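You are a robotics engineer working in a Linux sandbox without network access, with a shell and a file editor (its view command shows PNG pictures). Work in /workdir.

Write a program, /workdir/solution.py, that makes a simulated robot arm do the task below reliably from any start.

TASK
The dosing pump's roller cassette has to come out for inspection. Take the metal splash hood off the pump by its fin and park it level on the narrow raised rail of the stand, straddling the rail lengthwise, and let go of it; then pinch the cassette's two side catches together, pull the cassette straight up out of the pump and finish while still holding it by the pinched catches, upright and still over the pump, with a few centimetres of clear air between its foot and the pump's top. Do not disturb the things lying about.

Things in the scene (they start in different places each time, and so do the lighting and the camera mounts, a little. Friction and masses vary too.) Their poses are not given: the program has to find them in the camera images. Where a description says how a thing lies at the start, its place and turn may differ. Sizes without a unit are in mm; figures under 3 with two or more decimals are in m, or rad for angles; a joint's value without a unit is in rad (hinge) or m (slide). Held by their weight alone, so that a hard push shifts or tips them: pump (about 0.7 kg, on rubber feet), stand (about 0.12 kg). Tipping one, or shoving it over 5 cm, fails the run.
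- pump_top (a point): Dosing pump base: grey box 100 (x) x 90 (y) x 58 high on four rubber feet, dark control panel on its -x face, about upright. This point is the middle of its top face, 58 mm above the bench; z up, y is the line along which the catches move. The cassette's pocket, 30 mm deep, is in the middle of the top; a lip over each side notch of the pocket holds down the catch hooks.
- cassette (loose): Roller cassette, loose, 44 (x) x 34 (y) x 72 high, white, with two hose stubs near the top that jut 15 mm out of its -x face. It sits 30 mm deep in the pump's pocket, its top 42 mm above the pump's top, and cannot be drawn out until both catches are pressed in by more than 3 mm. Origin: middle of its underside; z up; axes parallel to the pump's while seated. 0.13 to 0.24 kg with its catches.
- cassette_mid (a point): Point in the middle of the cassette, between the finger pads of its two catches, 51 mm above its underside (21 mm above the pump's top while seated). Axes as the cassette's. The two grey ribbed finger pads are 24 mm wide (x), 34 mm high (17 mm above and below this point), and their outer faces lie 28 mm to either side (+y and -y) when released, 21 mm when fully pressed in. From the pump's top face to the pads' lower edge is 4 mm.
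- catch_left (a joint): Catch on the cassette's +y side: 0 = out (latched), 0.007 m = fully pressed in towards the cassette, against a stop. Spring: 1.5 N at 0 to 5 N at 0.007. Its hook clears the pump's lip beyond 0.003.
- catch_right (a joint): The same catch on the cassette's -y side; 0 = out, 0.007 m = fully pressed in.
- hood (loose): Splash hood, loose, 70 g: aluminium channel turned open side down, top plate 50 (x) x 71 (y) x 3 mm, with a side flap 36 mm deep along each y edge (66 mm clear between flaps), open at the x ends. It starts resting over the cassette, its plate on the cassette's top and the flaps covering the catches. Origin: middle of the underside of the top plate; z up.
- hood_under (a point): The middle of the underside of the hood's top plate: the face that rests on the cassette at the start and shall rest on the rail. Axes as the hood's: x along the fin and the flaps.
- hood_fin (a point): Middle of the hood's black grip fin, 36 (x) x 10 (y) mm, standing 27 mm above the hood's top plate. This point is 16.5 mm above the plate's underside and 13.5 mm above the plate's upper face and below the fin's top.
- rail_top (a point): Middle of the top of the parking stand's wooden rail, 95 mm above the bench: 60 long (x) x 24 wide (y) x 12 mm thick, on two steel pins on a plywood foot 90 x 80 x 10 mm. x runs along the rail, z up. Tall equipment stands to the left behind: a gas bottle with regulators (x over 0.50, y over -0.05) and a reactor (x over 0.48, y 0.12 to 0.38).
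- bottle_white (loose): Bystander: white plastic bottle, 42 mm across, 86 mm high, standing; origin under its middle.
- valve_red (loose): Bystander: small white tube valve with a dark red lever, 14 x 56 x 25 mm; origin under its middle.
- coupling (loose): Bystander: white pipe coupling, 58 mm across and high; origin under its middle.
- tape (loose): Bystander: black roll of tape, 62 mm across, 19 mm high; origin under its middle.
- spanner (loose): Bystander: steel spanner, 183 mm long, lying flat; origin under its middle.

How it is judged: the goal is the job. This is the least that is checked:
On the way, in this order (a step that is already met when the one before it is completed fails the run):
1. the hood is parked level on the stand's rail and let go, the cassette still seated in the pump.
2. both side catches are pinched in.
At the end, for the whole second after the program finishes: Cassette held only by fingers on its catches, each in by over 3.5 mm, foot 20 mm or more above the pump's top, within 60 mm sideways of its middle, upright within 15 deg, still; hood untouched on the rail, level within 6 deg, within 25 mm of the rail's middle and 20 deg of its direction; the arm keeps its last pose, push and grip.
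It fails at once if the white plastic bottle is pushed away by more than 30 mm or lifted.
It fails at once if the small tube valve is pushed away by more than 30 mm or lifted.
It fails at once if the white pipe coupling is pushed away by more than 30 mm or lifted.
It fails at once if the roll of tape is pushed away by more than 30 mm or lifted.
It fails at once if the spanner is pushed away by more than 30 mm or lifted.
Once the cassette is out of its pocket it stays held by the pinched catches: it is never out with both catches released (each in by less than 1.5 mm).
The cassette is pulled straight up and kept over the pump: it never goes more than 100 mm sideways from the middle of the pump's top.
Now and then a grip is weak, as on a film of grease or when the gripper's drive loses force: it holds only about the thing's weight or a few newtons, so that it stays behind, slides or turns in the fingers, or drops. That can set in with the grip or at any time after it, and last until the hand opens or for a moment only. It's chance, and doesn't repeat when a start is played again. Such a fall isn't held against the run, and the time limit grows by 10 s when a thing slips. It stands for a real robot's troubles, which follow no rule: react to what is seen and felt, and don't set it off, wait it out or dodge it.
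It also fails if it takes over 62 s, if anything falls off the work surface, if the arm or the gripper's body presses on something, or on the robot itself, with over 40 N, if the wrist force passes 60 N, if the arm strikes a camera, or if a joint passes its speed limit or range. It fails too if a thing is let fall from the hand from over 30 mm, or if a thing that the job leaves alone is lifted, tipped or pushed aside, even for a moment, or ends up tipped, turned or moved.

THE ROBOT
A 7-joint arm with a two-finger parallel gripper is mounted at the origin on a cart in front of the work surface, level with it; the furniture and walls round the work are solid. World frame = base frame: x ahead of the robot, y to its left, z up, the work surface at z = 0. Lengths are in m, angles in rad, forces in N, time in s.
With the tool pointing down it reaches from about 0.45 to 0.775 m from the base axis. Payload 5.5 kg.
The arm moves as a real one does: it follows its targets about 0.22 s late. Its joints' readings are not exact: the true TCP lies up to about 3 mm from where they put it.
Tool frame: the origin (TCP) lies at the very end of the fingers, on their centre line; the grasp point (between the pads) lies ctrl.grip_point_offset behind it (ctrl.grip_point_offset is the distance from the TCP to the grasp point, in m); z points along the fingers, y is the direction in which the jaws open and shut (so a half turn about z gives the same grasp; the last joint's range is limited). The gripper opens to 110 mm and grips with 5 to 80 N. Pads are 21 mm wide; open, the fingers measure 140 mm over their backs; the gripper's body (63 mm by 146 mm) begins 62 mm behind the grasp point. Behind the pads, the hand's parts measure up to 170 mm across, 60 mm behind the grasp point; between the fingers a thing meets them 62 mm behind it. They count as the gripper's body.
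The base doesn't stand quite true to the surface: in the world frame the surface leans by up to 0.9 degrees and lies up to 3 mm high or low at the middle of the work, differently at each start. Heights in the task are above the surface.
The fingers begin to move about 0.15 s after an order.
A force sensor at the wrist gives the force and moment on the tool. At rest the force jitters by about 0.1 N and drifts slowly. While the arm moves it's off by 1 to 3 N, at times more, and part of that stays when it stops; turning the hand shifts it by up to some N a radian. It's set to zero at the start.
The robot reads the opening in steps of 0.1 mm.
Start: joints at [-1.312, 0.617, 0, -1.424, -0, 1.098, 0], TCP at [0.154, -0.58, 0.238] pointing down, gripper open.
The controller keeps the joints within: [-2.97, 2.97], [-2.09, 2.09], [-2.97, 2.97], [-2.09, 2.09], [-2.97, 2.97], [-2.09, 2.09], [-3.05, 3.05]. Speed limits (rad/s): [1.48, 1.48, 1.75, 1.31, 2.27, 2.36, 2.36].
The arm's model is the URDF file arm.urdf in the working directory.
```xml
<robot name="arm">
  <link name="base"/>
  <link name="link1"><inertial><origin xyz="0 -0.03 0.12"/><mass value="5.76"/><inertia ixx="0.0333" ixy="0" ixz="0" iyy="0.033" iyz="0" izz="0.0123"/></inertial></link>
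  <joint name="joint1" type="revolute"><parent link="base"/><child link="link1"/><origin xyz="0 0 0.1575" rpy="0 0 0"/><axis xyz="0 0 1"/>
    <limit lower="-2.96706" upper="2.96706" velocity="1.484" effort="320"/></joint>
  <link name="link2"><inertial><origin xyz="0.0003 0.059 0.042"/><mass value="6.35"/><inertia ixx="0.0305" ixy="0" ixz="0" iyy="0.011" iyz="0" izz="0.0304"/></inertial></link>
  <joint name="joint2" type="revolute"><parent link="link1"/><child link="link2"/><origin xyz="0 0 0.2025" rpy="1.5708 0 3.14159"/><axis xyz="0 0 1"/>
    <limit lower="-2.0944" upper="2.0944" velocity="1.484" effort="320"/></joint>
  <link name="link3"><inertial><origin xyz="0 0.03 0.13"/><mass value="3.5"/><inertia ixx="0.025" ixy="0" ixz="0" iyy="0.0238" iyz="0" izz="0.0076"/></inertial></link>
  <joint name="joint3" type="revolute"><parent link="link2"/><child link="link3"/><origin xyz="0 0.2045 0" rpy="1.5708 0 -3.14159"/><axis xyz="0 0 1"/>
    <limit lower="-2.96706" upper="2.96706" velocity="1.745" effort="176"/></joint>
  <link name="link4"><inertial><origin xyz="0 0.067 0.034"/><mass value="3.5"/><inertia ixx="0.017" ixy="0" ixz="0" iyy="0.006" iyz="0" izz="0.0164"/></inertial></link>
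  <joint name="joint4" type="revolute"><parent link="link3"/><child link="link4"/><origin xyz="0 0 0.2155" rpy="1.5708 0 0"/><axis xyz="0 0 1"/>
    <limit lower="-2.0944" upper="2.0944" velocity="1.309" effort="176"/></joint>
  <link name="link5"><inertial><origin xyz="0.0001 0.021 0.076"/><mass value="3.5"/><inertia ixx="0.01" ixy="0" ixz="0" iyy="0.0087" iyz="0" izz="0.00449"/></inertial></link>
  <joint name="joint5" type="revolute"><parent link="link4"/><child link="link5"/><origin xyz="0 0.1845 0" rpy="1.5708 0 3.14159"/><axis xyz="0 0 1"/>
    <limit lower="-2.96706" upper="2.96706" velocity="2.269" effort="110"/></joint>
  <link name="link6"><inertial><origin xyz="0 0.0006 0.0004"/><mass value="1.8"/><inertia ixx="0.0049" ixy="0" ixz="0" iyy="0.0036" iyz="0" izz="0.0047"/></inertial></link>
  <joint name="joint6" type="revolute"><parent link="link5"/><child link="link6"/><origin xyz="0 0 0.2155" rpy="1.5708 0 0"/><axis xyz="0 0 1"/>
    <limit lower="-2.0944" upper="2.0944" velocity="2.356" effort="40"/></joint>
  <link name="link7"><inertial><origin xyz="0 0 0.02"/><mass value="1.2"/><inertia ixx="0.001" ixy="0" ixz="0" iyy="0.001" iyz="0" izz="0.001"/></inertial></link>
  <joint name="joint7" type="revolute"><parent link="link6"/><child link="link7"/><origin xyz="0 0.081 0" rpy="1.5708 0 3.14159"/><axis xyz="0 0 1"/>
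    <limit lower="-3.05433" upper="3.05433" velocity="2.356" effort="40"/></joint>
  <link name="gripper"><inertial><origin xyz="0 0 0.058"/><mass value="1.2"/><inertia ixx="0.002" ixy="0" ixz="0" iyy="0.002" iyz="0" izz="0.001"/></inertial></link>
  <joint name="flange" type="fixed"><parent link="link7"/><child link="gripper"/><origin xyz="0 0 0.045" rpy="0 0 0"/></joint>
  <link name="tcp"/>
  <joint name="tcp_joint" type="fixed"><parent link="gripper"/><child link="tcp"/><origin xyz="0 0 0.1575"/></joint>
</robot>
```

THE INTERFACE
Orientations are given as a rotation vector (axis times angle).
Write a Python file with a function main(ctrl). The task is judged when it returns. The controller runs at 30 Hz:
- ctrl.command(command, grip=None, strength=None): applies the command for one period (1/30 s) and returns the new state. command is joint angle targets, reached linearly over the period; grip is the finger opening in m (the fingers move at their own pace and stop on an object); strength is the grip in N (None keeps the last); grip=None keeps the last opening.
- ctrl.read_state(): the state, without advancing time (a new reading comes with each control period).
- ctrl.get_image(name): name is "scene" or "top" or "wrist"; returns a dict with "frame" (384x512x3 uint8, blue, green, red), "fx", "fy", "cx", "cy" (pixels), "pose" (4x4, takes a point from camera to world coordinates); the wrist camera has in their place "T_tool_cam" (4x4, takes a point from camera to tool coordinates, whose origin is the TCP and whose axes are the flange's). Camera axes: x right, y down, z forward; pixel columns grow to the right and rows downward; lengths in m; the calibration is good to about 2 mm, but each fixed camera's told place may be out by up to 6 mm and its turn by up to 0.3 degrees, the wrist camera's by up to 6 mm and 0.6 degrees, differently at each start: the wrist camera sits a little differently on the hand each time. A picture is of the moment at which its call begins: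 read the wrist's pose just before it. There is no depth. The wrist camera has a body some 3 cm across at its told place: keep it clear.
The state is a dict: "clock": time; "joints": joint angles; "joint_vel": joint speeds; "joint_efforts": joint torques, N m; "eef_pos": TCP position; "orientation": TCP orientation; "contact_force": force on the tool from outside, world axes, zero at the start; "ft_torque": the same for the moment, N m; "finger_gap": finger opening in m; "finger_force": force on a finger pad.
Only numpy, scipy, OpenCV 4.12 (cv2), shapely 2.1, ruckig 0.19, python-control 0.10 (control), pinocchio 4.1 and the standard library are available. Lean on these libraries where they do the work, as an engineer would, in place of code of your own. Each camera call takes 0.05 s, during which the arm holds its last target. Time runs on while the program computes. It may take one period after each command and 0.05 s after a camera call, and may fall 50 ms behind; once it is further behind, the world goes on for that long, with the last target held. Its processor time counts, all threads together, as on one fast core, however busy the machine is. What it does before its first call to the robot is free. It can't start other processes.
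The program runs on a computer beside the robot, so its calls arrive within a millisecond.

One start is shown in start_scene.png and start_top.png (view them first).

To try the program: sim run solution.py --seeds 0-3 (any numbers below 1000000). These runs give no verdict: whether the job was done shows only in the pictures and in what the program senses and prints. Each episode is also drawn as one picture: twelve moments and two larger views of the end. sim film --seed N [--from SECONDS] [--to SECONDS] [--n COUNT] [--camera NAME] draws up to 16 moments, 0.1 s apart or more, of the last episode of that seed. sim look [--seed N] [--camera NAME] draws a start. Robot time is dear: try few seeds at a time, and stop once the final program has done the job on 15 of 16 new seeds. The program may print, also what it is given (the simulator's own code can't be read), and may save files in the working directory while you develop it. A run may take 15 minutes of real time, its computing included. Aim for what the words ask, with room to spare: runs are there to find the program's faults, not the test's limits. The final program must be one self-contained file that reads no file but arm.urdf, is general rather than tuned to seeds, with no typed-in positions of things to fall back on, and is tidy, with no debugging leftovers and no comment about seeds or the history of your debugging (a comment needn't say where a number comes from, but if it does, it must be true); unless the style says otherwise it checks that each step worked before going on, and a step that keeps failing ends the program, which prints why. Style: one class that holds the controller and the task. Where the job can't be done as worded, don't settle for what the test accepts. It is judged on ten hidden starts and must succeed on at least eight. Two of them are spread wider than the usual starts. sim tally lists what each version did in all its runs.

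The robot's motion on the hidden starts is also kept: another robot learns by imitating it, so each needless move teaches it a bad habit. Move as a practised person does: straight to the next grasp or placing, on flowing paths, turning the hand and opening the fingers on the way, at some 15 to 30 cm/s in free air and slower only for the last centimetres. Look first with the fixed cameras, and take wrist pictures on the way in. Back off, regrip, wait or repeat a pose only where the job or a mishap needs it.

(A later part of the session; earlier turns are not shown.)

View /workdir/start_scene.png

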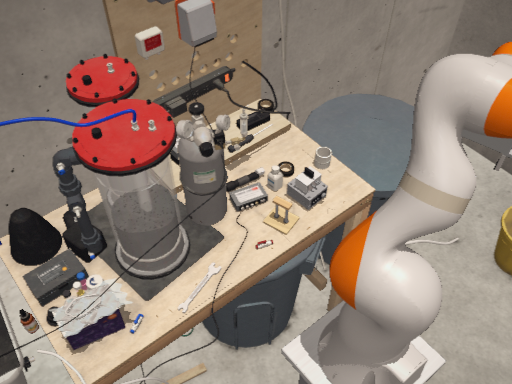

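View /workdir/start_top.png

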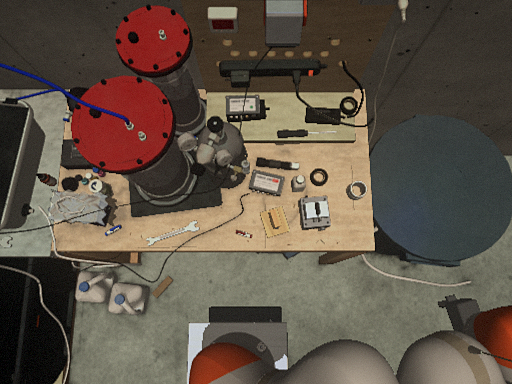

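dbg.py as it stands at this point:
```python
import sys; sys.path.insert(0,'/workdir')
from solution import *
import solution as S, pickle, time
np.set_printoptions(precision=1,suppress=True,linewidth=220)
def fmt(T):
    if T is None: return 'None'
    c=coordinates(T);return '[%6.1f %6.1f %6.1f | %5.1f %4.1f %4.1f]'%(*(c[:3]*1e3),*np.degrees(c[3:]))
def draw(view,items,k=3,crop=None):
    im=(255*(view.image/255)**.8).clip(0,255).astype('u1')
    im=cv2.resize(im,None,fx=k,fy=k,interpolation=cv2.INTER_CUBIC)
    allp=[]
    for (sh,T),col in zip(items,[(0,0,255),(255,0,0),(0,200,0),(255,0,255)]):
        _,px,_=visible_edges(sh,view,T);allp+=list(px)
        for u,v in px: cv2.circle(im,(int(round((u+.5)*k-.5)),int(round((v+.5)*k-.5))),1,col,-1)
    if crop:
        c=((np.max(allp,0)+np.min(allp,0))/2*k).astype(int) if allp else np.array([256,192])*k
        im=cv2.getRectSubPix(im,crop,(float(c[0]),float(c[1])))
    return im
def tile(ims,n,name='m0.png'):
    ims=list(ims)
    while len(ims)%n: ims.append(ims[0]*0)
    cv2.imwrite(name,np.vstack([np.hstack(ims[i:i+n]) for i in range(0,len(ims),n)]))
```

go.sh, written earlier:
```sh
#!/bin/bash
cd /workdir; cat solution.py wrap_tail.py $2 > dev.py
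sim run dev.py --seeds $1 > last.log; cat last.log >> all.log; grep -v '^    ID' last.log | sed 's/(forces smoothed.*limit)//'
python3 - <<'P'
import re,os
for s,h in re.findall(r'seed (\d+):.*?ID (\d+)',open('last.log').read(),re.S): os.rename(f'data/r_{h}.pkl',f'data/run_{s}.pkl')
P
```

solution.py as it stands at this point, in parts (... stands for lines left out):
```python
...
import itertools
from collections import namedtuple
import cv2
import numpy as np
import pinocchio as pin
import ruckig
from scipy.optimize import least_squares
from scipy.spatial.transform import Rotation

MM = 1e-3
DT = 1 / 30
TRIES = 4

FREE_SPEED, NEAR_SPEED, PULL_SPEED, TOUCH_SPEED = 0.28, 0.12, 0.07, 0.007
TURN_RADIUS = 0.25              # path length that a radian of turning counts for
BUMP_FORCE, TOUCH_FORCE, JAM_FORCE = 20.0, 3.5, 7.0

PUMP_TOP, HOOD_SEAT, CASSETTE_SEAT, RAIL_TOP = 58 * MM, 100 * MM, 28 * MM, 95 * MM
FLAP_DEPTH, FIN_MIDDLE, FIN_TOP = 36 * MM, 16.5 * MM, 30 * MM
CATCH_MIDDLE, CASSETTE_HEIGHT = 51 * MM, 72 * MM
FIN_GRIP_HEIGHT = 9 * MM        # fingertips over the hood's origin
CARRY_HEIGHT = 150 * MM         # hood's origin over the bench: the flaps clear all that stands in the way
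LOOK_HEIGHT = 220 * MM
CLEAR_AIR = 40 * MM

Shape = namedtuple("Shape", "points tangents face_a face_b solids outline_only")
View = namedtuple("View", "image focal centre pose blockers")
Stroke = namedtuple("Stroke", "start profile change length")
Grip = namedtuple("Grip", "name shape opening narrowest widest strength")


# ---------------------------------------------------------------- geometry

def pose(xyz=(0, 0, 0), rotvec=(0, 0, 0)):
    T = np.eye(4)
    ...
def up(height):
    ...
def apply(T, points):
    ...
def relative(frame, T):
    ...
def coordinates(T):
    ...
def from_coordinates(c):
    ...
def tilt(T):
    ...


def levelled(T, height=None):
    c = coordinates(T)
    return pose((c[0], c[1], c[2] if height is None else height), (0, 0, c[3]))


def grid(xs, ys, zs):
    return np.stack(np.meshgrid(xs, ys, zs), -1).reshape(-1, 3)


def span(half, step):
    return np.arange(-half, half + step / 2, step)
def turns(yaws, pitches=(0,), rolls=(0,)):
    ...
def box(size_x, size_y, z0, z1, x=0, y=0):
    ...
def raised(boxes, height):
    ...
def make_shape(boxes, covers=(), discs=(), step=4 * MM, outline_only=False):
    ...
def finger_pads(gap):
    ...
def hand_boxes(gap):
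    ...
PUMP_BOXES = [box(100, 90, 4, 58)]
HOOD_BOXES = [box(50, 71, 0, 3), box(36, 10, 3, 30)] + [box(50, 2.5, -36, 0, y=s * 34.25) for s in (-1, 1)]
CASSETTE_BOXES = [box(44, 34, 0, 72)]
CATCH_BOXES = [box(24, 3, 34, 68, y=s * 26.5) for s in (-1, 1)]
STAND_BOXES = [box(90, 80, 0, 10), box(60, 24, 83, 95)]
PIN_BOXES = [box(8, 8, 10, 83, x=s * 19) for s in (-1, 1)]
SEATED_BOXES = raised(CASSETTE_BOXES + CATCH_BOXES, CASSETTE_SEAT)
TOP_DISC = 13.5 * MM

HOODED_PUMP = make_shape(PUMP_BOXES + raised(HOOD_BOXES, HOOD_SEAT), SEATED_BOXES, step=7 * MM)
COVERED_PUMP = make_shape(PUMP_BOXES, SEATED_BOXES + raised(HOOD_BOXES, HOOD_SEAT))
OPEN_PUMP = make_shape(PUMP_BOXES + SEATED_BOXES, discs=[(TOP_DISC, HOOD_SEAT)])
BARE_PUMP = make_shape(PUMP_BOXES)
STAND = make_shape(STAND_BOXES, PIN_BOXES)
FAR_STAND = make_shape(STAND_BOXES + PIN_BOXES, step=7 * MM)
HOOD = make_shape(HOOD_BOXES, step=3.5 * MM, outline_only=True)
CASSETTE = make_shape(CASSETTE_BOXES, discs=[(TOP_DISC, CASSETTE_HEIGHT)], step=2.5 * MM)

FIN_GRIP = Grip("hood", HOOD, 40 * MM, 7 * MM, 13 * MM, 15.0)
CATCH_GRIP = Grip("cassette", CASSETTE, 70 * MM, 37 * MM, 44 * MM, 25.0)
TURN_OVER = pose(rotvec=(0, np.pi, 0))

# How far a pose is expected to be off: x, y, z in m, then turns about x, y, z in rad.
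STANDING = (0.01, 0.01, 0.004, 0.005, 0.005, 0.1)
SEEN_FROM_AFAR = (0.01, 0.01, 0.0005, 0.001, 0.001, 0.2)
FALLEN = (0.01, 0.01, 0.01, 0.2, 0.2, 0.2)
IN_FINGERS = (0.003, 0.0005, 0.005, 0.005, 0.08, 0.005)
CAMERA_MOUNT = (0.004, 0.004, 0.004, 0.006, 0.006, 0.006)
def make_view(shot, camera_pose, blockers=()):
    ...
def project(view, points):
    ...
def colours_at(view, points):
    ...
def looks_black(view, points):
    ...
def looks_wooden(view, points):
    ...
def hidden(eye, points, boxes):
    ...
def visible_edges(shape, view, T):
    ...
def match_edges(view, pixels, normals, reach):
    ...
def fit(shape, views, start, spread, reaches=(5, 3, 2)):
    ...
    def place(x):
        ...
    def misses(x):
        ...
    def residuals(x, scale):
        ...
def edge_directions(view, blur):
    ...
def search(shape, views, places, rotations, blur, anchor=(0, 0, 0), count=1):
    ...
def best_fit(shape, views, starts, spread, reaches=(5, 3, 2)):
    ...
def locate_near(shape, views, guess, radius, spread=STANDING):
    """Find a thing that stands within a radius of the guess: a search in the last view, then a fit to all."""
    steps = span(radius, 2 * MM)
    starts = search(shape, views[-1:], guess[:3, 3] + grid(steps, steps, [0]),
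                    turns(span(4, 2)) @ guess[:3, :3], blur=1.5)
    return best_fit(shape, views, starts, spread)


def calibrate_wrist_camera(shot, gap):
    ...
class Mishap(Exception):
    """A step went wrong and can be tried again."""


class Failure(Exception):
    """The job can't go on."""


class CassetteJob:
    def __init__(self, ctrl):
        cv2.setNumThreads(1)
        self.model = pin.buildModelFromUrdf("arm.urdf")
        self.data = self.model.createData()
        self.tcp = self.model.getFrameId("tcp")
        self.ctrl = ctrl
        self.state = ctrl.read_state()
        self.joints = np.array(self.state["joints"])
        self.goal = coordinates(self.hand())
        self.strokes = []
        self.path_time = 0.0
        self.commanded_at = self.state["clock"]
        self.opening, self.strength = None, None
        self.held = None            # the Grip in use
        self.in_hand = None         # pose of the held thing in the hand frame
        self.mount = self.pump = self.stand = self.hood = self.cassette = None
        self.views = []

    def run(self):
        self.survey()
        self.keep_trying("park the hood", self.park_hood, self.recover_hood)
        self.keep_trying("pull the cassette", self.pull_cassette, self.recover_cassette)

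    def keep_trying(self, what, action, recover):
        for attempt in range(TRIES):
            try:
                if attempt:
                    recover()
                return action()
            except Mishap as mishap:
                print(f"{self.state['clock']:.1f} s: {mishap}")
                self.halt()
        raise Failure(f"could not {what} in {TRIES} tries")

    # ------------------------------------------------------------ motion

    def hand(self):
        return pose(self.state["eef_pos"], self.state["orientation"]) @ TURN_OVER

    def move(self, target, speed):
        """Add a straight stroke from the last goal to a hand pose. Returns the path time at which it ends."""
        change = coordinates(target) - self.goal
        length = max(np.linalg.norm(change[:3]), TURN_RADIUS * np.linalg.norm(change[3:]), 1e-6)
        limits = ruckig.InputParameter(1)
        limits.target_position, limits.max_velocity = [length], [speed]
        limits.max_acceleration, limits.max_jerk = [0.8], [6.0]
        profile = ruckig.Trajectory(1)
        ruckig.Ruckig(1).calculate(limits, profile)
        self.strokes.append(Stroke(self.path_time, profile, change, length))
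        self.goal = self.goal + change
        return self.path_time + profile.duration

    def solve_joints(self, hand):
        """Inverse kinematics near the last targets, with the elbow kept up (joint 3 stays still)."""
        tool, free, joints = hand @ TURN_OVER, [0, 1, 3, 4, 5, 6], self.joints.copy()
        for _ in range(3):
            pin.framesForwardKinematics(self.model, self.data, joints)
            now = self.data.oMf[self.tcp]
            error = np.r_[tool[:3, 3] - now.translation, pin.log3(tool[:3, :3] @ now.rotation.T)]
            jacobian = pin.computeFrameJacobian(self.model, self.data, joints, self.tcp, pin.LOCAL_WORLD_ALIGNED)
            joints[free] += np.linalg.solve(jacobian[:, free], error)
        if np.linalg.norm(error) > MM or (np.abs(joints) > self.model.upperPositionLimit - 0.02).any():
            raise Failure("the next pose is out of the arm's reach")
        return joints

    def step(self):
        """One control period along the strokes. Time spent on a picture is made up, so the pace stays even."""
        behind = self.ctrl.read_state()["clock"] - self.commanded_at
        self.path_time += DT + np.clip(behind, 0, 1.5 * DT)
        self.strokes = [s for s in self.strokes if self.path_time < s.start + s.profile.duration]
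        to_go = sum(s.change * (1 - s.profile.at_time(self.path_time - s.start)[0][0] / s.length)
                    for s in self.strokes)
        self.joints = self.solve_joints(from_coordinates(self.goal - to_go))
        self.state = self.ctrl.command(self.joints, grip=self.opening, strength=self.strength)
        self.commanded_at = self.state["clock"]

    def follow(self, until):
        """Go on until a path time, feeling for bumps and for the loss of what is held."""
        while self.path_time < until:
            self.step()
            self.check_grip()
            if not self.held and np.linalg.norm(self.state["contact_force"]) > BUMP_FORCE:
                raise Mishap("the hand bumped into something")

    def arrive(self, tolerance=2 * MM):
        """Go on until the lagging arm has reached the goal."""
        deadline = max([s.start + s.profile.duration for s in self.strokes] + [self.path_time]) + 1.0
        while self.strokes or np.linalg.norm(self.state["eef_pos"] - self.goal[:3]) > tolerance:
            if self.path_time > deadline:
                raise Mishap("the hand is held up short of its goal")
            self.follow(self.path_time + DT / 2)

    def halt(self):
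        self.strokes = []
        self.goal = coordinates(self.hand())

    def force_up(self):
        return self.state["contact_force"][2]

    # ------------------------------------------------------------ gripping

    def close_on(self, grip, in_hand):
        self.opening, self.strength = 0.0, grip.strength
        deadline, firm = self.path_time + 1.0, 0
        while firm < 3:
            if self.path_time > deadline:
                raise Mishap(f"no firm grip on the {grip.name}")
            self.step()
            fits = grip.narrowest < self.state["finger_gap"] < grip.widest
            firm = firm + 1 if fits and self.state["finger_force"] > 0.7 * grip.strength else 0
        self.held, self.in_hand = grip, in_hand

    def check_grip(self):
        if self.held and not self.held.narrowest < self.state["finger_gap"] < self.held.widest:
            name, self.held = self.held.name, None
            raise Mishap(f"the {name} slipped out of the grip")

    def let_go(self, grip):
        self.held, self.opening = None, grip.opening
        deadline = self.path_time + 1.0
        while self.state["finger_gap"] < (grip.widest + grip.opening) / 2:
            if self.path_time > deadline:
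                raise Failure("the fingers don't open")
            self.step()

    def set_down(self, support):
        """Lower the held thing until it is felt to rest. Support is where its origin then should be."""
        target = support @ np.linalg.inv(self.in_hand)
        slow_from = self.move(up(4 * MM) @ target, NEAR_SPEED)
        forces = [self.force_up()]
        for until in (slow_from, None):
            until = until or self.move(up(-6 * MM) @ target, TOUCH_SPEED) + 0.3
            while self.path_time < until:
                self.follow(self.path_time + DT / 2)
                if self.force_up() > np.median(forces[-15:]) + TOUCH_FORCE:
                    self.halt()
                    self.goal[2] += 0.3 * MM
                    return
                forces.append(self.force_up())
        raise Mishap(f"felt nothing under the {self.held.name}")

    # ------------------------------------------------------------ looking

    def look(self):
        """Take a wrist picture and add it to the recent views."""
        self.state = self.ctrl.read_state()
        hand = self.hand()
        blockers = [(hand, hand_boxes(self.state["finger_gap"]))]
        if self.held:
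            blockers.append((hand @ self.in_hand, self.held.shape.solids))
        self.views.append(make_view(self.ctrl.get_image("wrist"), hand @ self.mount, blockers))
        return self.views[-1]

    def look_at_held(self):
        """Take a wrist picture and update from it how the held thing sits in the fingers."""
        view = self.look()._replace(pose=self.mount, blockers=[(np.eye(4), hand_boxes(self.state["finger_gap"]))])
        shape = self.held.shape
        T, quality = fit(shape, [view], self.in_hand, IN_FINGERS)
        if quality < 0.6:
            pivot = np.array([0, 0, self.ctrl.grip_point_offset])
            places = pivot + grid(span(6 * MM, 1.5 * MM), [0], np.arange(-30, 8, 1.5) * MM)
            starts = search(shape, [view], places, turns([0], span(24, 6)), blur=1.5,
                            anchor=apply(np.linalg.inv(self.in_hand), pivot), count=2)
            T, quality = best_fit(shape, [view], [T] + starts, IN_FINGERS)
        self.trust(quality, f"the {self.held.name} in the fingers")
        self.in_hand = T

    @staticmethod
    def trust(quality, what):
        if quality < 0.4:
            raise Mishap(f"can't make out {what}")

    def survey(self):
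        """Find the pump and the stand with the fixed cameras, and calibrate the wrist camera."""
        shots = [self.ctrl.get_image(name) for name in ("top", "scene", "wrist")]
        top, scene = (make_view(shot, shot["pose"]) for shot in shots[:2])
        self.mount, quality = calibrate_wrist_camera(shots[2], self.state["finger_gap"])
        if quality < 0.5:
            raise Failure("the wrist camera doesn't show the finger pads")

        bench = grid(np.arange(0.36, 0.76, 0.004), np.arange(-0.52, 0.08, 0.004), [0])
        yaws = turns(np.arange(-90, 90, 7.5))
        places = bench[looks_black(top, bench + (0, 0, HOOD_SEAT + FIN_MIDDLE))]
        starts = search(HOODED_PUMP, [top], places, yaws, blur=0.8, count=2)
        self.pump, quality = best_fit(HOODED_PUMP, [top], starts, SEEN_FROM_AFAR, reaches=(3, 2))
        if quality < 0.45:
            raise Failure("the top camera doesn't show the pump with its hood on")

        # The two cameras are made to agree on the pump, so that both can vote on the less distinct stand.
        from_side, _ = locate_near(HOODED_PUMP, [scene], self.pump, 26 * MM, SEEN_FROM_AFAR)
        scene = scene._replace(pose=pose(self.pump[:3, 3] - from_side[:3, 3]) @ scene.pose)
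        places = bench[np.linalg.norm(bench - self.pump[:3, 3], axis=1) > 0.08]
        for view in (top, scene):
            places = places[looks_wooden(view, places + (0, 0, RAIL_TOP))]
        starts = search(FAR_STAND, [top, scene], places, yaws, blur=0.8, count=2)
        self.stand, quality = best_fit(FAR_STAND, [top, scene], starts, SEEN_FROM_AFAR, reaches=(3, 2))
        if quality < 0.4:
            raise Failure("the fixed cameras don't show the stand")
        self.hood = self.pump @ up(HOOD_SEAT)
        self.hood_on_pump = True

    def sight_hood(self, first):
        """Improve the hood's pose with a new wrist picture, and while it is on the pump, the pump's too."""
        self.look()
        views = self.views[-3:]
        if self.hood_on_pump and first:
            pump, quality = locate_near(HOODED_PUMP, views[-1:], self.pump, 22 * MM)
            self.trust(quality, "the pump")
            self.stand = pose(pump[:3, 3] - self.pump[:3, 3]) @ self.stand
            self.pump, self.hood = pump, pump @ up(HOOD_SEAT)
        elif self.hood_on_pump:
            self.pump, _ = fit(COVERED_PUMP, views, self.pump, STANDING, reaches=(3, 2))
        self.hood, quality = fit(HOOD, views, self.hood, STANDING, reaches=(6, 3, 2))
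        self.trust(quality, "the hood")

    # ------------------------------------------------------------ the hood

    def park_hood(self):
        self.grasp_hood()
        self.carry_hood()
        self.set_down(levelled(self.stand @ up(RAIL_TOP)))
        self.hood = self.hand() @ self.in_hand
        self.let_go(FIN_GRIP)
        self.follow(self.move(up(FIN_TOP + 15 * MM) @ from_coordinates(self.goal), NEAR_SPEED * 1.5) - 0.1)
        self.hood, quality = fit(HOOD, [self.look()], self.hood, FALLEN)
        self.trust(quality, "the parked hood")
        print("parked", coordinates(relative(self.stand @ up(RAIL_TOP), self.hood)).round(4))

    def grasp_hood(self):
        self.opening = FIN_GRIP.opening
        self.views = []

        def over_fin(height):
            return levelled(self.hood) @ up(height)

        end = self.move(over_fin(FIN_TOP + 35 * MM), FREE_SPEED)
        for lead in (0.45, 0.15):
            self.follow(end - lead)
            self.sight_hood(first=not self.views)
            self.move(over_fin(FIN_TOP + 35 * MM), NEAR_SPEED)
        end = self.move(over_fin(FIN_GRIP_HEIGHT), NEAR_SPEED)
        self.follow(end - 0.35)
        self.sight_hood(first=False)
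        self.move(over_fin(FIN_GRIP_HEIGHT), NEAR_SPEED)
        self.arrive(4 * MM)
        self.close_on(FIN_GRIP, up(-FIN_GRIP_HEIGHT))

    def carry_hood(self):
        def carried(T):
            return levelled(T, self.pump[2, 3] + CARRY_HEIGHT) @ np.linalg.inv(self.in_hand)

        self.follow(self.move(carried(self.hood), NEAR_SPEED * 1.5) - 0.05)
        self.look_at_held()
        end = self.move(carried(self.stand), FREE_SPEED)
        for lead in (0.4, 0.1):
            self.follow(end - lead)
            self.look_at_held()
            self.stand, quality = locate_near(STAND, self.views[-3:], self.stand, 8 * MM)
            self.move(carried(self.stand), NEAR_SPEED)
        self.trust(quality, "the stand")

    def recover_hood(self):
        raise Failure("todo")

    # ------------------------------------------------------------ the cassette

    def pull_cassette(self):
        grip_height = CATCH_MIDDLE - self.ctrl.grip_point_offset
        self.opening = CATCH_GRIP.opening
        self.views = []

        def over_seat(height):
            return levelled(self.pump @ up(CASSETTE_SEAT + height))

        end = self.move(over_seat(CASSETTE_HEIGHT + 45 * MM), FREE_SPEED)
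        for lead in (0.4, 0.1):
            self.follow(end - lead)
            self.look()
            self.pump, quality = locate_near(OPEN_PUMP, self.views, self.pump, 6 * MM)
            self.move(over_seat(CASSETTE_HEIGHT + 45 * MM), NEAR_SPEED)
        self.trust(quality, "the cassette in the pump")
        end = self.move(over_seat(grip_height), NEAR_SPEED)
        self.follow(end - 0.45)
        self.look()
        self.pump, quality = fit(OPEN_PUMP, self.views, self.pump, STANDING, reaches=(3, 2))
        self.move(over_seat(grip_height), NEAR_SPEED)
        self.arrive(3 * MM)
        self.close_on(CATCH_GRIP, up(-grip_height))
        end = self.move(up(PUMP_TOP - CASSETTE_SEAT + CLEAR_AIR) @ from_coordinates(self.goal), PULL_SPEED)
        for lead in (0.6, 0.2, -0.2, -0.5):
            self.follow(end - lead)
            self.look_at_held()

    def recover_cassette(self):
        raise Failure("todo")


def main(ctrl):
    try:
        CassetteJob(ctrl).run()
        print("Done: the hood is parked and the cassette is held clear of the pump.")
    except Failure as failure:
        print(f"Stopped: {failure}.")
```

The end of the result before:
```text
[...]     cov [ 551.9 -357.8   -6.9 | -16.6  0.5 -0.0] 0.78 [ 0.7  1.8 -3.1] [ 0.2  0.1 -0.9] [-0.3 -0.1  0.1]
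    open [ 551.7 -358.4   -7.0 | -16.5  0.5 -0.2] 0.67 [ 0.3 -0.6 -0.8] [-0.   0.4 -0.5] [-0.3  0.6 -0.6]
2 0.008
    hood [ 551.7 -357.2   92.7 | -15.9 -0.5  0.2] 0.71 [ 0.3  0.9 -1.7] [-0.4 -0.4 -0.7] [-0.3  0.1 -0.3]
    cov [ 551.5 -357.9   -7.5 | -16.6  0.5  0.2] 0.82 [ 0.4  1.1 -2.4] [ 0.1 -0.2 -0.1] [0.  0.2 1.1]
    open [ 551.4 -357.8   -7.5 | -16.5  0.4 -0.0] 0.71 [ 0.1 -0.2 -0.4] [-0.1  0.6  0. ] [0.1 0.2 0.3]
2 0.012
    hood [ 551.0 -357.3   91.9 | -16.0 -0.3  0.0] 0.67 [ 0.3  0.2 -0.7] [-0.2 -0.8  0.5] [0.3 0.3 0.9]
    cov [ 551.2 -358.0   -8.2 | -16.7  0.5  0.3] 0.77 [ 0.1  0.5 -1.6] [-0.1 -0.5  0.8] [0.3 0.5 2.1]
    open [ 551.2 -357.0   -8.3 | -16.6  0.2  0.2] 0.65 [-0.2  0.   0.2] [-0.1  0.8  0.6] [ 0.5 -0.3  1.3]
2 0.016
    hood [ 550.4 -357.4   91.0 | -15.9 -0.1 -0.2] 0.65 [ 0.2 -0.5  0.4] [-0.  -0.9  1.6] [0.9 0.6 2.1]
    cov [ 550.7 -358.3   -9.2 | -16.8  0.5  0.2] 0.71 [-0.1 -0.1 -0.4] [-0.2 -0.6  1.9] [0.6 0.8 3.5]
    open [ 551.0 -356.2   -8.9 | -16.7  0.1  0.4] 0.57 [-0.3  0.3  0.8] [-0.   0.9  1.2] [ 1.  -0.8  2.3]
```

```bash
cd /workdir; python3 - <<'E'
from dbg import *
d=pickle.load(open('data/start_4.pkl','rb'));ims=[]
for n,(u,v) in(('top',(225,155)),('scene',(205,150))):
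    ims.append(cv2.resize(d[n]['frame'][v-55:v+55,u-50:u+50],None,fx=8,fy=8,interpolation=cv2.INTER_CUBIC))
tile(ims,2)
E
sim film --seed 2 --from 5.5 --to 7.5 --n 4 --camera scene
```

View /workdir/m0.png

```text
picture: /workdir/pics/part_0_2.png
```

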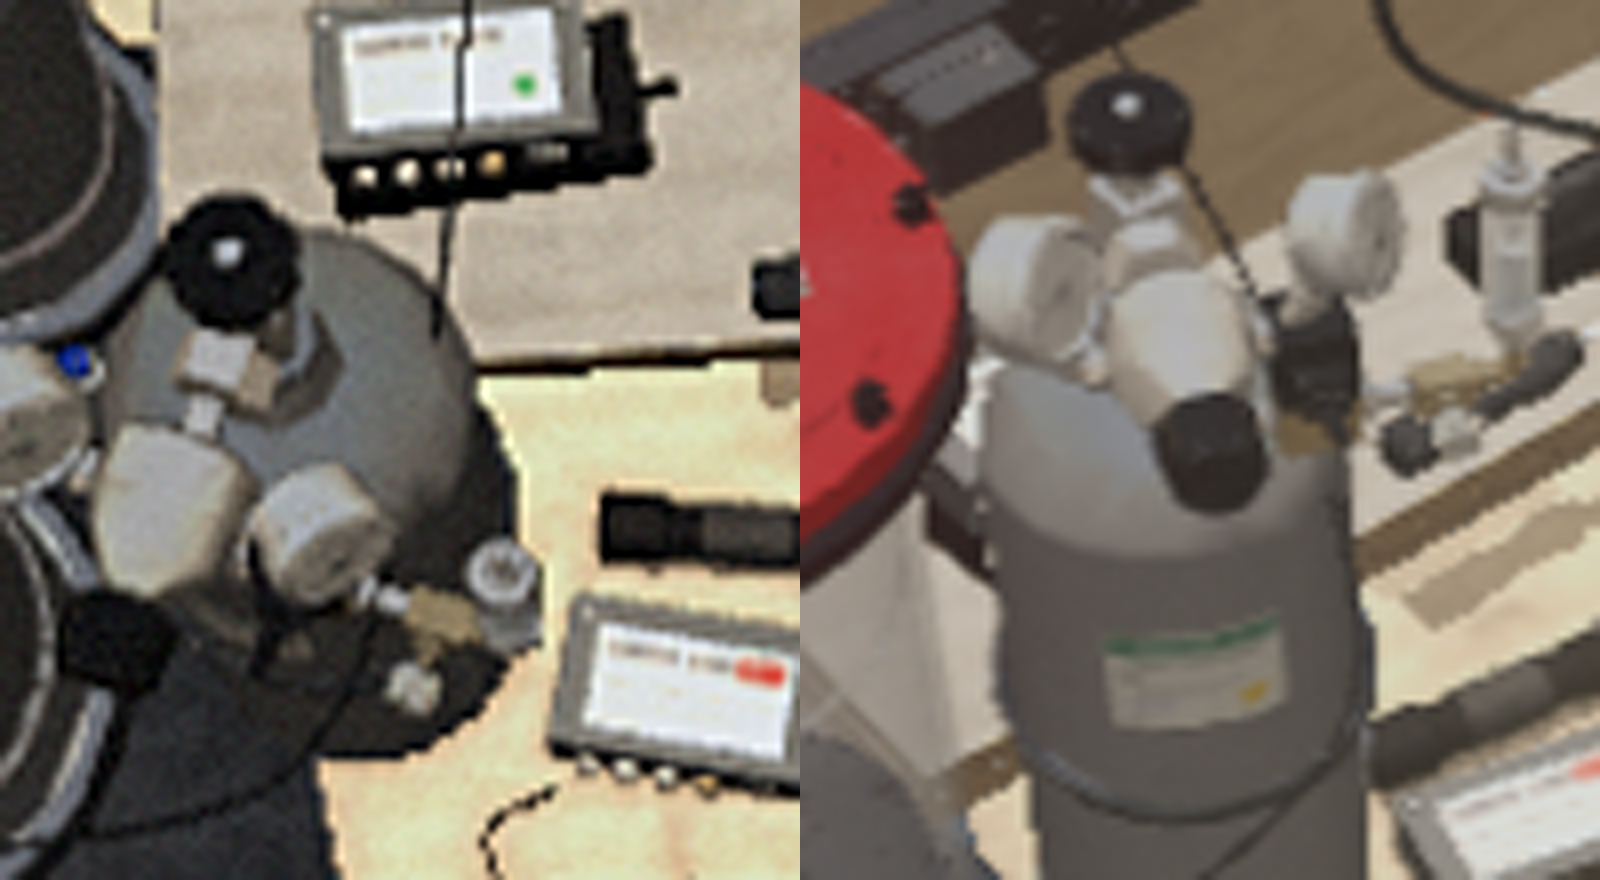

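```bash
cd /workdir; python3 - <<'E'
from dbg import *
d=pickle.load(open('data/start_4.pkl','rb'))
def P(c): return np.array([[c['fx'],0,c['cx']],[0,c['fy'],c['cy']],[0,0,1]])@np.linalg.inv(c['pose'])[:3]
for n,a,b in(('meter top',(502,570),(1510,150)),('knob',(412,688),(1455,425)),('gauge',(325,535),(1345,230)),('black knob',(115,640),(1212,455)),('wheel',(228,252),(1128,103))):
    X=cv2.triangulatePoints(P(d['top']),P(d['scene']),np.array([175+a[0]/8-.5,100+a[1]/8-.5]),np.array([155+(b[0]-800)/8-.5,95+b[1]/8-.5]))
    print(n,(X[:3]/X[3]).ravel()*1e3)
m=pin.buildModelFromUrdf('arm.urdf')
E
```

```text
meter top [551.9 -32.7 454. ]
knob [539.8   0.9 362. ]
gauge [571.2  19.2 435.3]
black knob [553.8  88.  391.1]
wheel [658.   42.6 442.2]
```

```bash
cd /workdir; python3 - <<'E'
s=open('solution.py').read()
def rep(a,b):
    global s
    assert s.count(a)==1,a
    s=s.replace(a,b)
a=s.index('FREE_SPEED, NEAR');b=s.index('Shape = namedtuple')
s=s[:a]+'''FREE_SPEED, LIFT_SPEED, NEAR_SPEED, PULL_SPEED = 0.28, 0.18, 0.12, 0.08
PUT_BACK_SPEED, TOUCH_SPEED = 0.04, 0.007
TURN_RADIUS = 0.25              # path length that a radian of turning counts for
BUMP_FORCE, TOUCH_FORCE, JAM_FORCE = 20.0, 3.5, 6.5
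PICTURE_LAG = 0.006             # a picture taken in motion is blurred about a moment this much earlier
POOR_FIT, GOOD_FIT = 0.4, 0.62  # shares of a model's edge points that lie on edges in the picture

PUMP_TOP, HOOD_SEAT, CASSETTE_SEAT, RAIL_TOP = 58 * MM, 100 * MM, 28 * MM, 95 * MM
FIN_MIDDLE, FIN_TOP = 16.5 * MM, 30 * MM
CATCH_MIDDLE, CASSETTE_HEIGHT = 51 * MM, 72 * MM
CARRY_HEIGHT = 150 * MM         # hood's origin over the bench: the flaps clear all that stands in the way
HOVER_HEIGHT = 145 * MM         # fingertips over the bench when travelling empty
SEARCH_HEIGHT = 220 * MM
CLEAR_AIR = 40 * MM             # between the cassette's foot and the pump at the end

GAS_BOTTLE_ZONE = 0.50, -0.05   # tall equipment stands beyond this x and y
WRIST_RADIUS, WRIST_HEIGHT = 0.075, 0.27

'''+s[b:]
rep('"name shape opening narrowest widest strength"','"name shape height opening narrowest widest strength"')
rep('''COVERED_PUMP = make_shape(PUMP_BOXES, SEATED_BOXES + raised(HOOD_BOXES, HOOD_SEAT))
''','')
rep('''BARE_PUMP = make_shape(PUMP_BOXES)
''','')
rep('TOP_DISC = 13.5 * MM','TOP_DISC = 12.9 * MM            # radius of the grey disc on the cassette')
rep('HOOD, 40 * MM, 7 * MM, 13 * MM, 15.0)','HOOD, 21.5 * MM, 40 * MM, 7 * MM, 13 * MM, 15.0)')
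rep('CASSETTE, 70 * MM, 37 * MM, 44 * MM, 25.0)','CASSETTE, CATCH_MIDDLE, 70 * MM, 37 * MM, 44 * MM, 20.0)')
rep('''def grid(xs''','''def facing_ahead(T):
    """The pose, or its twin half a turn about its own z, whichever has its x pointing away from the robot."""
    return T if T[0, 0] >= 0 else T @ pose(rotvec=(0, 0, np.pi))


def lean_needed(T):
    """How far the hand must lean back over a thing to keep the wrist out of the gas bottle's zone."""
    x_limit, y_limit = GAS_BOTTLE_ZONE
    aside = max(y_limit - T[1, 3], 0)
    if aside >= WRIST_RADIUS:
        return 0.0
    retreat = T[0, 3] - x_limit + np.sqrt(WRIST_RADIUS ** 2 - aside ** 2)
    return float(np.clip(retreat / WRIST_HEIGHT, 0, 0.2))


def grid(xs''')
rep('''    starts = search(shape, views[-1:], guess[:3, 3] + grid(steps, steps, [0]),
                    turns(span(4, 2)) @ guess[:3, :3], blur=1.5)
''','''    starts = search(shape, views[-1:], guess[:3, 3] + grid(steps, steps, [0]),
                    turns(span(7.5, 2.5)) @ guess[:3, :3], blur=2.0)
''')
a=s.index('class CassetteJob:');b=s.index('def main(ctrl)')
s=s[:a]+'''class CassetteJob:
    def __init__(self, ctrl):
        cv2.setNumThreads(1)
        self.model = pin.buildModelFromUrdf("arm.urdf")
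        self.data = self.model.createData()
        self.tcp = self.model.getFrameId("tcp")
        self.ctrl = ctrl
        self.state = ctrl.read_state()
        self.joints = np.array(self.state["joints"])
        self.goal = coordinates(self.hand())
        self.strokes = []
        self.path_time = 0.0
        self.commanded_at = self.state["clock"]
        self.opening = self.strength = None
        self.held = None            # the Grip in use
        self.in_hand = None         # pose of the held thing in the hand frame
        self.mount = None           # pose of the wrist camera in the hand frame
        self.pump = self.stand = self.hood = self.cassette = None
        self.views = []             # wrist pictures in which the thing being approached stands as it does now

    def run(self):
        self.survey()
        self.keep_trying("park the hood", self.park_hood)
        self.keep_trying("pull the cassette", self.pull_cassette)

    def keep_trying(self, what, action):
        for attempt in range(TRIES):
            try:
                return action(retry=attempt > 0)
            except Mishap as mishap:
                print(f"{self.state['clock']:.1f} s: {mishap}")
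                self.halt()
        raise Failure(f"could not {what} in {TRIES} tries")

    # ------------------------------------------------------------ motion

    def hand_at(self, joints):
        pin.framesForwardKinematics(self.model, self.data, joints)
        return self.data.oMf[self.tcp].homogeneous @ TURN_OVER

    def hand(self):
        return self.hand_at(np.array(self.state["joints"]))

    def move(self, target, speed):
        """Add a straight stroke from the last goal to a hand pose. Returns the path time at which it ends."""
        change = coordinates(target) - self.goal
        length = max(np.linalg.norm(change[:3]), TURN_RADIUS * np.linalg.norm(change[3:]), 1e-6)
        limits = ruckig.InputParameter(1)
        limits.target_position, limits.max_velocity = [length], [speed]
        limits.max_acceleration, limits.max_jerk = [0.8], [6.0]
        profile = ruckig.Trajectory(1)
        ruckig.Ruckig(1).calculate(limits, profile)
        self.strokes.append(Stroke(self.path_time, profile, change, length))
        self.goal = self.goal + change
        return self.path_time + profile.duration

    def rise(self, height, speed=LIFT_SPEED):
        return self.move(up(height) @ from_coordinates(self.goal), speed)

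    def rise_to(self, height):
        """Start straight up to a fingertip height over the bench, unless the goal is that high already."""
        return self.rise(max(self.pump[2, 3] + height - self.goal[2], 0))

    def solve_joints(self, hand):
        """Inverse kinematics near the last targets, with the elbow kept up (joint 3 stays still)."""
        free, joints = [0, 1, 3, 4, 5, 6], self.joints.copy()
        for _ in range(3):
            now = self.hand_at(joints)
            error = np.r_[hand[:3, 3] - now[:3, 3], pin.log3(hand[:3, :3] @ now[:3, :3].T)]
            jacobian = pin.computeFrameJacobian(self.model, self.data, joints, self.tcp, pin.LOCAL_WORLD_ALIGNED)
            joints[free] += np.linalg.solve(jacobian[:, free], error)
        if np.linalg.norm(error) > MM or (np.abs(joints) > self.model.upperPositionLimit - 0.01).any():
            raise Failure("the next pose is out of the arm's reach")
        return joints

    def step(self):
        """One control period along the strokes. Time spent on a picture is made up, so the pace stays even."""
        behind = self.ctrl.read_state()["clock"] - self.commanded_at
        self.path_time += DT + np.clip(behind, 0, 1.5 * DT)
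        self.strokes = [s for s in self.strokes if self.path_time < s.start + s.profile.duration]
        to_go = sum(s.change * (1 - s.profile.at_time(self.path_time - s.start)[0][0] / s.length)
                    for s in self.strokes)
        self.joints = self.solve_joints(from_coordinates(self.goal - to_go))
        self.state = self.ctrl.command(self.joints, grip=self.opening, strength=self.strength)
        self.commanded_at = self.state["clock"]

    def advance(self):
        """One control period, feeling for the loss of what is held or, with an empty hand, for a bump."""
        self.step()
        if self.held and self.state["finger_gap"] < self.held.narrowest:
            name, self.held = self.held.name, None
            raise Mishap(f"the {name} slipped out of the fingers")

    def follow(self, until):
        while self.path_time < until:
            self.advance()

    def arrive(self, tolerance):
        """Bring the empty hand to its goal, which the arm reaches later than its targets do."""
        deadline = max([s.start + s.profile.duration for s in self.strokes] + [self.path_time]) + 1.0
        while self.strokes or np.linalg.norm(self.hand()[:3, 3] - self.goal[:3]) > tolerance:
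            self.step()
            if self.path_time > deadline or np.linalg.norm(self.state["contact_force"]) > BUMP_FORCE:
                self.halt()
                self.follow(self.rise(15 * MM))
                raise Mishap("the hand met something on its way")

    def halt(self):
        self.strokes = []
        self.goal = coordinates(self.hand())

    def force_up(self):
        return self.state["contact_force"][2]

    # ------------------------------------------------------------ gripping

    def grasp_pose(self, grip, thing, lean):
        """The hand pose for a grip on a thing. A tilt as small as the measuring error is ignored."""
        thing = thing if tilt(thing) > 3 else levelled(thing)
        return thing @ pose((0, 0, grip.height), (0, -lean, 0)) @ up(-self.ctrl.grip_point_offset)

    def is_firm(self, grip):
        return (grip.narrowest < self.state["finger_gap"] < grip.widest
                and self.state["finger_force"] > 0.6 * grip.strength)

    def close_on(self, grip, thing):
        self.opening, self.strength = 0.0, grip.strength
        deadline, firm_periods = self.path_time + 0.8, 0
        while firm_periods < 2:
            if self.path_time > deadline:
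                raise Mishap(f"no firm grip on the {grip.name}")
            self.step()
            firm_periods = firm_periods + 1 if self.is_firm(grip) else 0
        self.held, self.in_hand = grip, relative(self.hand(), thing)
        self.in_hand[1, 3] += 0 - apply(self.in_hand, np.array([0, 0, grip.height]))[1]
        self.look_at_held()

    def let_go(self, grip):
        self.held, self.opening = None, grip.opening
        deadline = self.path_time + 1.0
        while self.state["finger_gap"] < grip.opening - 12 * MM:
            if self.path_time > deadline:
                raise Failure("the fingers don't open")
            self.step()

    def set_down(self, place, speed):
        """Lower the held thing to a pose, the last bit slowly, until it is felt to rest. Then let go."""
        grip, target = self.held, place @ np.linalg.inv(self.in_hand)
        forces = [self.force_up()]
        for height, pace, overlap in ((3.5 * MM, speed, 0), (-6 * MM, TOUCH_SPEED, -0.3)):
            end = self.move(up(height) @ target, pace) - overlap
            while self.path_time < end:
                self.advance()
                if self.force_up() > np.median(forces[-15:]) + TOUCH_FORCE:
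                    self.halt()
                    self.goal[2] += 0.4 * MM
                    return self.let_go(grip)
                forces.append(self.force_up())
        if self.is_firm(grip) and self.look_at_held() < 1.5 * MM:
            raise Mishap(f"felt nothing under the {grip.name}")
        self.let_go(grip)

    def put_back(self, place, why):
        self.halt()
        self.set_down(place, PUT_BACK_SPEED)
        raise Mishap(why)

    # ------------------------------------------------------------ looking

    def look(self):
        """Take a wrist picture and add it to the recent views."""
        self.state = self.ctrl.read_state()
        hand = self.hand_at(np.array(self.state["joints"]) - PICTURE_LAG * np.array(self.state["joint_vel"]))
        blockers = [(hand, hand_boxes(self.state["finger_gap"]))]
        if self.held:
            blockers.append((hand @ self.in_hand, self.held.shape.solids))
        self.views = self.views[-2:] + [make_view(self.ctrl.get_image("wrist"), hand @ self.mount, blockers)]
        return self.views[-1]

    def look_at_held(self):
        """Update from a wrist picture how the held thing sits in the fingers. Returns how far it has moved."""
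        shape, view = self.held.shape, self.look()
        hand = view.blockers[0][0]
        blockers = [(np.eye(4), view.blockers[0][1]), (relative(hand, self.pump), np.array(PUMP_BOXES))]
        view = view._replace(pose=self.mount, blockers=blockers)
        T, quality = fit(shape, [view], self.in_hand, IN_FINGERS)
        if quality < 0.75:
            middle = np.array([0, 0, self.held.height])
            places = apply(self.in_hand, middle) + grid(span(6 * MM, 1.5 * MM), [0], np.arange(-30, 8, 1.5) * MM)
            starts = search(shape, [view], places, turns([0], span(20, 5)) @ self.in_hand[:3, :3], 1.5, middle, 2)
            T, quality = max((T, quality + 0.05), best_fit(shape, [view], starts, IN_FINGERS), key=lambda r: r[1])
        if quality < POOR_FIT:
            return 0.0
        before, self.in_hand = self.in_hand, T
        return self.shift_since(before)

    def shift_since(self, in_hand):
        """How far the gripped part of the held thing has slid, or its ends have swung, since an earlier pose."""
        ends = np.array([[-15 * MM, 0, self.held.height], [15 * MM, 0, self.held.height]])
        return np.linalg.norm(apply(self.in_hand, ends) - apply(in_hand, ends), axis=1).max()

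    def survey(self):
        """Find the pump and the stand with the fixed cameras, and calibrate the wrist camera."""
        shots = [self.ctrl.get_image(name) for name in ("top", "scene", "wrist")]
        top, scene = (make_view(shot, shot["pose"]) for shot in shots[:2])
        self.mount, quality = calibrate_wrist_camera(shots[2], self.state["finger_gap"])
        if quality < POOR_FIT:
            raise Failure("the wrist camera doesn't show the finger pads")

        bench = grid(np.arange(0.36, 0.76, 0.004), np.arange(-0.52, 0.08, 0.004), [0])
        yaws = turns(np.arange(-90, 90, 7.5))
        places = bench[looks_black(top, bench + (0, 0, HOOD_SEAT + FIN_MIDDLE))]
        starts = search(HOODED_PUMP, [top], places, yaws, blur=0.8, count=2)
        self.pump, quality = best_fit(HOODED_PUMP, [top], starts, SEEN_FROM_AFAR, reaches=(3, 2))
        if quality < POOR_FIT:
            raise Failure("the top camera doesn't show the pump with its hood on")
        self.hood = self.pump @ up(HOOD_SEAT)

        # The two cameras are made to agree on the pump, so that both can vote on the less distinct stand.
        from_side, _ = locate_near(HOODED_PUMP, [scene], self.pump, 26 * MM, SEEN_FROM_AFAR)
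        scene = scene._replace(pose=pose(self.pump[:3, 3] - from_side[:3, 3]) @ scene.pose)
        places = bench[np.linalg.norm(bench - self.pump[:3, 3], axis=1) > 0.08]
        for view in (top, scene):
            places = places[looks_wooden(view, places + (0, 0, RAIL_TOP))]
        starts = search(FAR_STAND, [top, scene], places, yaws, blur=0.8, count=2)
        self.stand, quality = best_fit(FAR_STAND, [top, scene], starts, SEEN_FROM_AFAR, reaches=(3, 2))
        if quality < POOR_FIT:
            raise Failure("the fixed cameras don't show the stand")

    # ------------------------------------------------------------ the hood

    def park_hood(self, retry):
        if not self.held:
            if retry:
                self.find_hood()
                if self.hood_is_parked():
                    return
            self.grasp_hood(on_pump=not retry)
        self.carry_hood()
        self.hood = levelled(self.stand @ up(RAIL_TOP))
        self.set_down(self.hood, NEAR_SPEED)
        self.opening = CATCH_GRIP.opening
        self.follow(self.rise_to(HOVER_HEIGHT) - 0.15)
        self.hood, quality = fit(HOOD, [self.look()], self.hood, FALLEN)
        if quality < POOR_FIT or not self.hood_is_parked():
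            raise Mishap("the hood doesn't sit well on the rail")

    def hood_is_parked(self):
        x, y, z, yaw = coordinates(facing_ahead(relative(self.stand @ up(RAIL_TOP), self.hood)))[:4]
        return abs(x) < 14 * MM and abs(y) < 7 * MM and abs(z) < 7 * MM and abs(yaw) < 0.18 and tilt(self.hood) < 5

    def grasp_hood(self, on_pump):
        """Come down on the fin, correcting the aim from wrist pictures on the way, and grip it."""
        self.opening, self.views = FIN_GRIP.opening, []
        lean = max(lean_needed(self.hood), lean_needed(self.stand))
        spread = STANDING if on_pump else FALLEN

        def grasp():
            return self.grasp_pose(FIN_GRIP, self.hood, lean)

        def hover():
            return up(max(55 * MM, self.pump[2, 3] + HOVER_HEIGHT - grasp()[2, 3])) @ grasp()

        if not self.is_over(grasp()):
            self.follow(self.rise_to(HOVER_HEIGHT) - 0.1)
            end = self.move(hover(), FREE_SPEED)
            for lead in (0.45, 0.15):
                self.follow(end - lead)
                self.look()
                if on_pump and len(self.views) == 1:
                    self.correct_survey()
                self.hood, _ = locate_near(HOOD, self.views, self.hood, 8 * MM, spread)
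                self.move(hover(), NEAR_SPEED)
        self.follow(self.move(grasp(), NEAR_SPEED) - 0.35)
        self.look()
        self.hood, quality = fit(HOOD, self.views, self.hood, spread)
        if quality < POOR_FIT:
            raise Mishap("can't make out the hood")
        self.move(grasp(), NEAR_SPEED)
        self.arrive(4 * MM)
        self.close_on(FIN_GRIP, self.hood)

    def is_over(self, grasp):
        """Whether the open hand can go straight to a grasp without coming in from above."""
        offset = coordinates(relative(grasp, from_coordinates(self.goal)))
        return np.hypot(*offset[:2]) < 6 * MM + 0.2 * offset[2] and np.abs(offset[3:]).max() < 0.25

    def correct_survey(self):
        """Shift the fixed cameras' findings by what the wrist camera says of the pump."""
        pump, _ = locate_near(HOODED_PUMP, self.views, self.pump, 24 * MM)
        self.stand = pose(pump[:3, 3] - self.pump[:3, 3]) @ self.stand
        self.pump, self.hood = pump, pump @ up(HOOD_SEAT)

    def carry_hood(self):
        """Lift the hood clear and bring it over the rail, watching both."""
        def carrying(over):
            return levelled(over, self.pump[2, 3] + CARRY_HEIGHT) @ np.linalg.inv(self.in_hand)

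        origin = self.hand() @ self.in_hand
        end = self.move(carrying(origin), LIFT_SPEED)
        self.follow(min(end - 0.1, self.path_time + 0.45))
        if self.look_at_held() > 2.5 * MM or not self.is_firm(FIN_GRIP):
            self.put_back(origin, "the grip on the hood is weak")
        self.follow(end - 0.1)
        end = self.move(carrying(self.stand), FREE_SPEED)
        for lead in (0.4, 0.1):
            self.follow(end - lead)
            self.look_at_held()
            stand, quality = locate_near(STAND, self.views, self.stand, 10 * MM)
            if quality > POOR_FIT:
                self.stand = stand
            self.move(carrying(self.stand), NEAR_SPEED)
        if quality < POOR_FIT:
            raise Mishap("can't make out the stand")

    def find_hood(self):
        """Look for the hood where it was last to rest, else from higher up all round where it was lost."""
        self.let_go(FIN_GRIP)
        hood, quality = locate_near(HOOD, [self.look()], self.hood, 8 * MM, FALLEN)
        if quality < GOOD_FIT:
            self.rise_to(SEARCH_HEIGHT)
            self.arrive(10 * MM)
            view = self.look()
            steps = span(0.16, 3 * MM)
            places = (*self.goal[:2], self.pump[2, 3]) + grid(steps, steps, np.arange(22, 125, 6) * MM)
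            places = places[looks_black(view, places)]
            places = places[~hidden(self.mount[:3, 3], apply(np.linalg.inv(view.blockers[0][0]), places),
                                    view.blockers[0][1])]
            for tilts in ([0], span(40, 20)):
                starts = search(HOOD, [view], places, turns(np.arange(-90, 90, 10), tilts, tilts), 2.0,
                                np.array([0, 0, FIN_MIDDLE]), count=6)
                hood, quality = best_fit(HOOD, [view], starts, FALLEN, reaches=(8, 5, 3, 2))
                if quality > GOOD_FIT:
                    break
            else:
                raise Mishap("can't find the hood with its fin up")
        self.hood = facing_ahead(hood)

    # ------------------------------------------------------------ the cassette

    def pull_cassette(self, retry):
        if not self.held:
            if retry:
                self.find_cassette()
            else:
                self.approach_cassette()
            self.arrive(3 * MM)
            free_force = self.force_up()
            self.close_on(CATCH_GRIP, self.cassette)
        self.draw_cassette(free_force)

    def cassette_grasp(self):
        return self.grasp_pose(CATCH_GRIP, self.cassette, lean_needed(self.pump))

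    def approach_cassette(self):
        """Come down round the seated cassette, correcting the aim from wrist pictures on the way."""
        def hover():
            self.cassette = self.pump @ up(CASSETTE_SEAT)
            return up(self.pump[2, 3] + HOVER_HEIGHT - self.cassette_grasp()[2, 3]) @ self.cassette_grasp()

        self.opening, self.views = CATCH_GRIP.opening, []
        self.follow(self.rise_to(HOVER_HEIGHT) - 0.1)
        end = self.move(hover(), FREE_SPEED)
        for lead in (0.4, 0.12):
            self.follow(end - lead)
            self.look()
            pump, quality = locate_near(OPEN_PUMP, self.views, self.pump, 10 * MM)
            if quality > POOR_FIT:
                self.pump = pump
            self.move(hover(), NEAR_SPEED)
        if quality < POOR_FIT:
            raise Mishap("can't make out the cassette in the pump")
        self.follow(self.move(self.cassette_grasp(), NEAR_SPEED) - 0.5)
        self.look()
        self.pump, _ = fit(OPEN_PUMP, self.views, self.pump, STANDING, reaches=(3, 2))
        self.cassette = self.pump @ up(CASSETTE_SEAT)
        self.move(self.cassette_grasp(), NEAR_SPEED)

    def draw_cassette(self, free_force):
        """Pull straight up until the cassette hangs clear and steady. A weak grip puts it back for a new one."""
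        origin, as_gripped = self.hand() @ self.in_hand, self.in_hand
        wanted = self.pump[2, 3] + PUMP_TOP + CLEAR_AIR
        end = self.rise(wanted - origin[2, 3], PULL_SPEED)
        next_look, forces = self.path_time + 0.4, []
        while True:
            self.advance()
            forces.append(self.force_up() - free_force)
            if not self.is_firm(CATCH_GRIP):
                self.put_back(origin, "the pinch on the catches has weakened")
            if max(forces[-5:]) < -JAM_FORCE:
                self.put_back(origin, "the cassette sticks in the pump")
            if self.path_time >= next_look:
                self.look_at_held()
                if self.shift_since(as_gripped) > 3 * MM:
                    self.put_back(origin, "the cassette slides in the fingers")
                if self.path_time >= end + 0.4:
                    return
                next_look = min(self.path_time + 0.35, end + 0.4)

    def find_cassette(self):
        """Look for the cassette in or on the pump, and head for its catches."""
        self.let_go(CATCH_GRIP)
        middle = np.array([0, 0, CASSETTE_HEIGHT])
        steps = span(20 * MM, 2 * MM)
        places = apply(self.pump, grid(steps, steps, HOOD_SEAT + np.arange(-2, 35, 3) * MM))
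        view = self.look()
        view.blockers.append((self.pump, np.array(PUMP_BOXES)))
        starts = search(CASSETTE, [view], places, turns([0], span(16, 8), span(16, 8)) @ self.pump[:3, :3], 2.0,
                        middle, count=4)
        cassette, quality = best_fit(CASSETTE, [view], starts, FALLEN)
        if quality < POOR_FIT:
            raise Mishap("can't find the cassette standing in or on the pump")
        self.cassette = cassette
        self.move(self.cassette_grasp(), PULL_SPEED)


'''+s[b:]
open('solution.py','w').write(s)
E
./go.sh 3-8
```

```text
seed 3: ran (13.22 s, 0.12 s of it while the program computed)
  peaks : {'wrist_N': 22.74, 'joint_speed': 0.42}
  printed:
    Done: the hood is parked and the cassette is held clear of the pump.
seed 4: ran (12.51 s, 0.12 s of it while the program computed)
  peaks : {'wrist_N': 28.17, 'joint_speed': 0.63}
  printed:
    Done: the hood is parked and the cassette is held clear of the pump.
seed 5: ran (16.62 s, 0.23 s of it while the program computed)
  peaks : {'wrist_N': 23.49, 'joint_speed': 0.33}
  printed:
    12.2 s: the cassette slides in the fingers
    Done: the hood is parked and the cassette is held clear of the pump.
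seed 6: ran (13.13 s, 0.12 s of it while the program computed)
  peaks : {'wrist_N': 24.58, 'joint_speed': 0.69}
  printed:
    Done: the hood is parked and the cassette is held clear of the pump.
seed 7: ran (11.88 s, 0.1 s of it while the program computed)
  peaks : {'wrist_N': 24.07, 'joint_speed': 0.39}
  printed:
    Done: the hood is parked and the cassette is held clear of the pump.
seed 8: ran (12.01 s, 0.14 s of it while the program computed)
  peaks : {'wrist_N': 25.28, 'joint_speed': 0.34}
  printed:
    Done: the hood is parked and the cassette is held clear of the pump.
seed 3 drawn, picture: /workdir/pics/film_36_3.png
seed 4 drawn, picture: /workdir/pics/film_36_4.png
seed 5 drawn, picture: /workdir/pics/film_36_5.png
seed 6 drawn, picture: /workdir/pics/film_36_6.png
seed 7 drawn, picture: /workdir/pics/film_36_7.png
seed 8 drawn, picture: /workdir/pics/film_36_8.png
6 run
```

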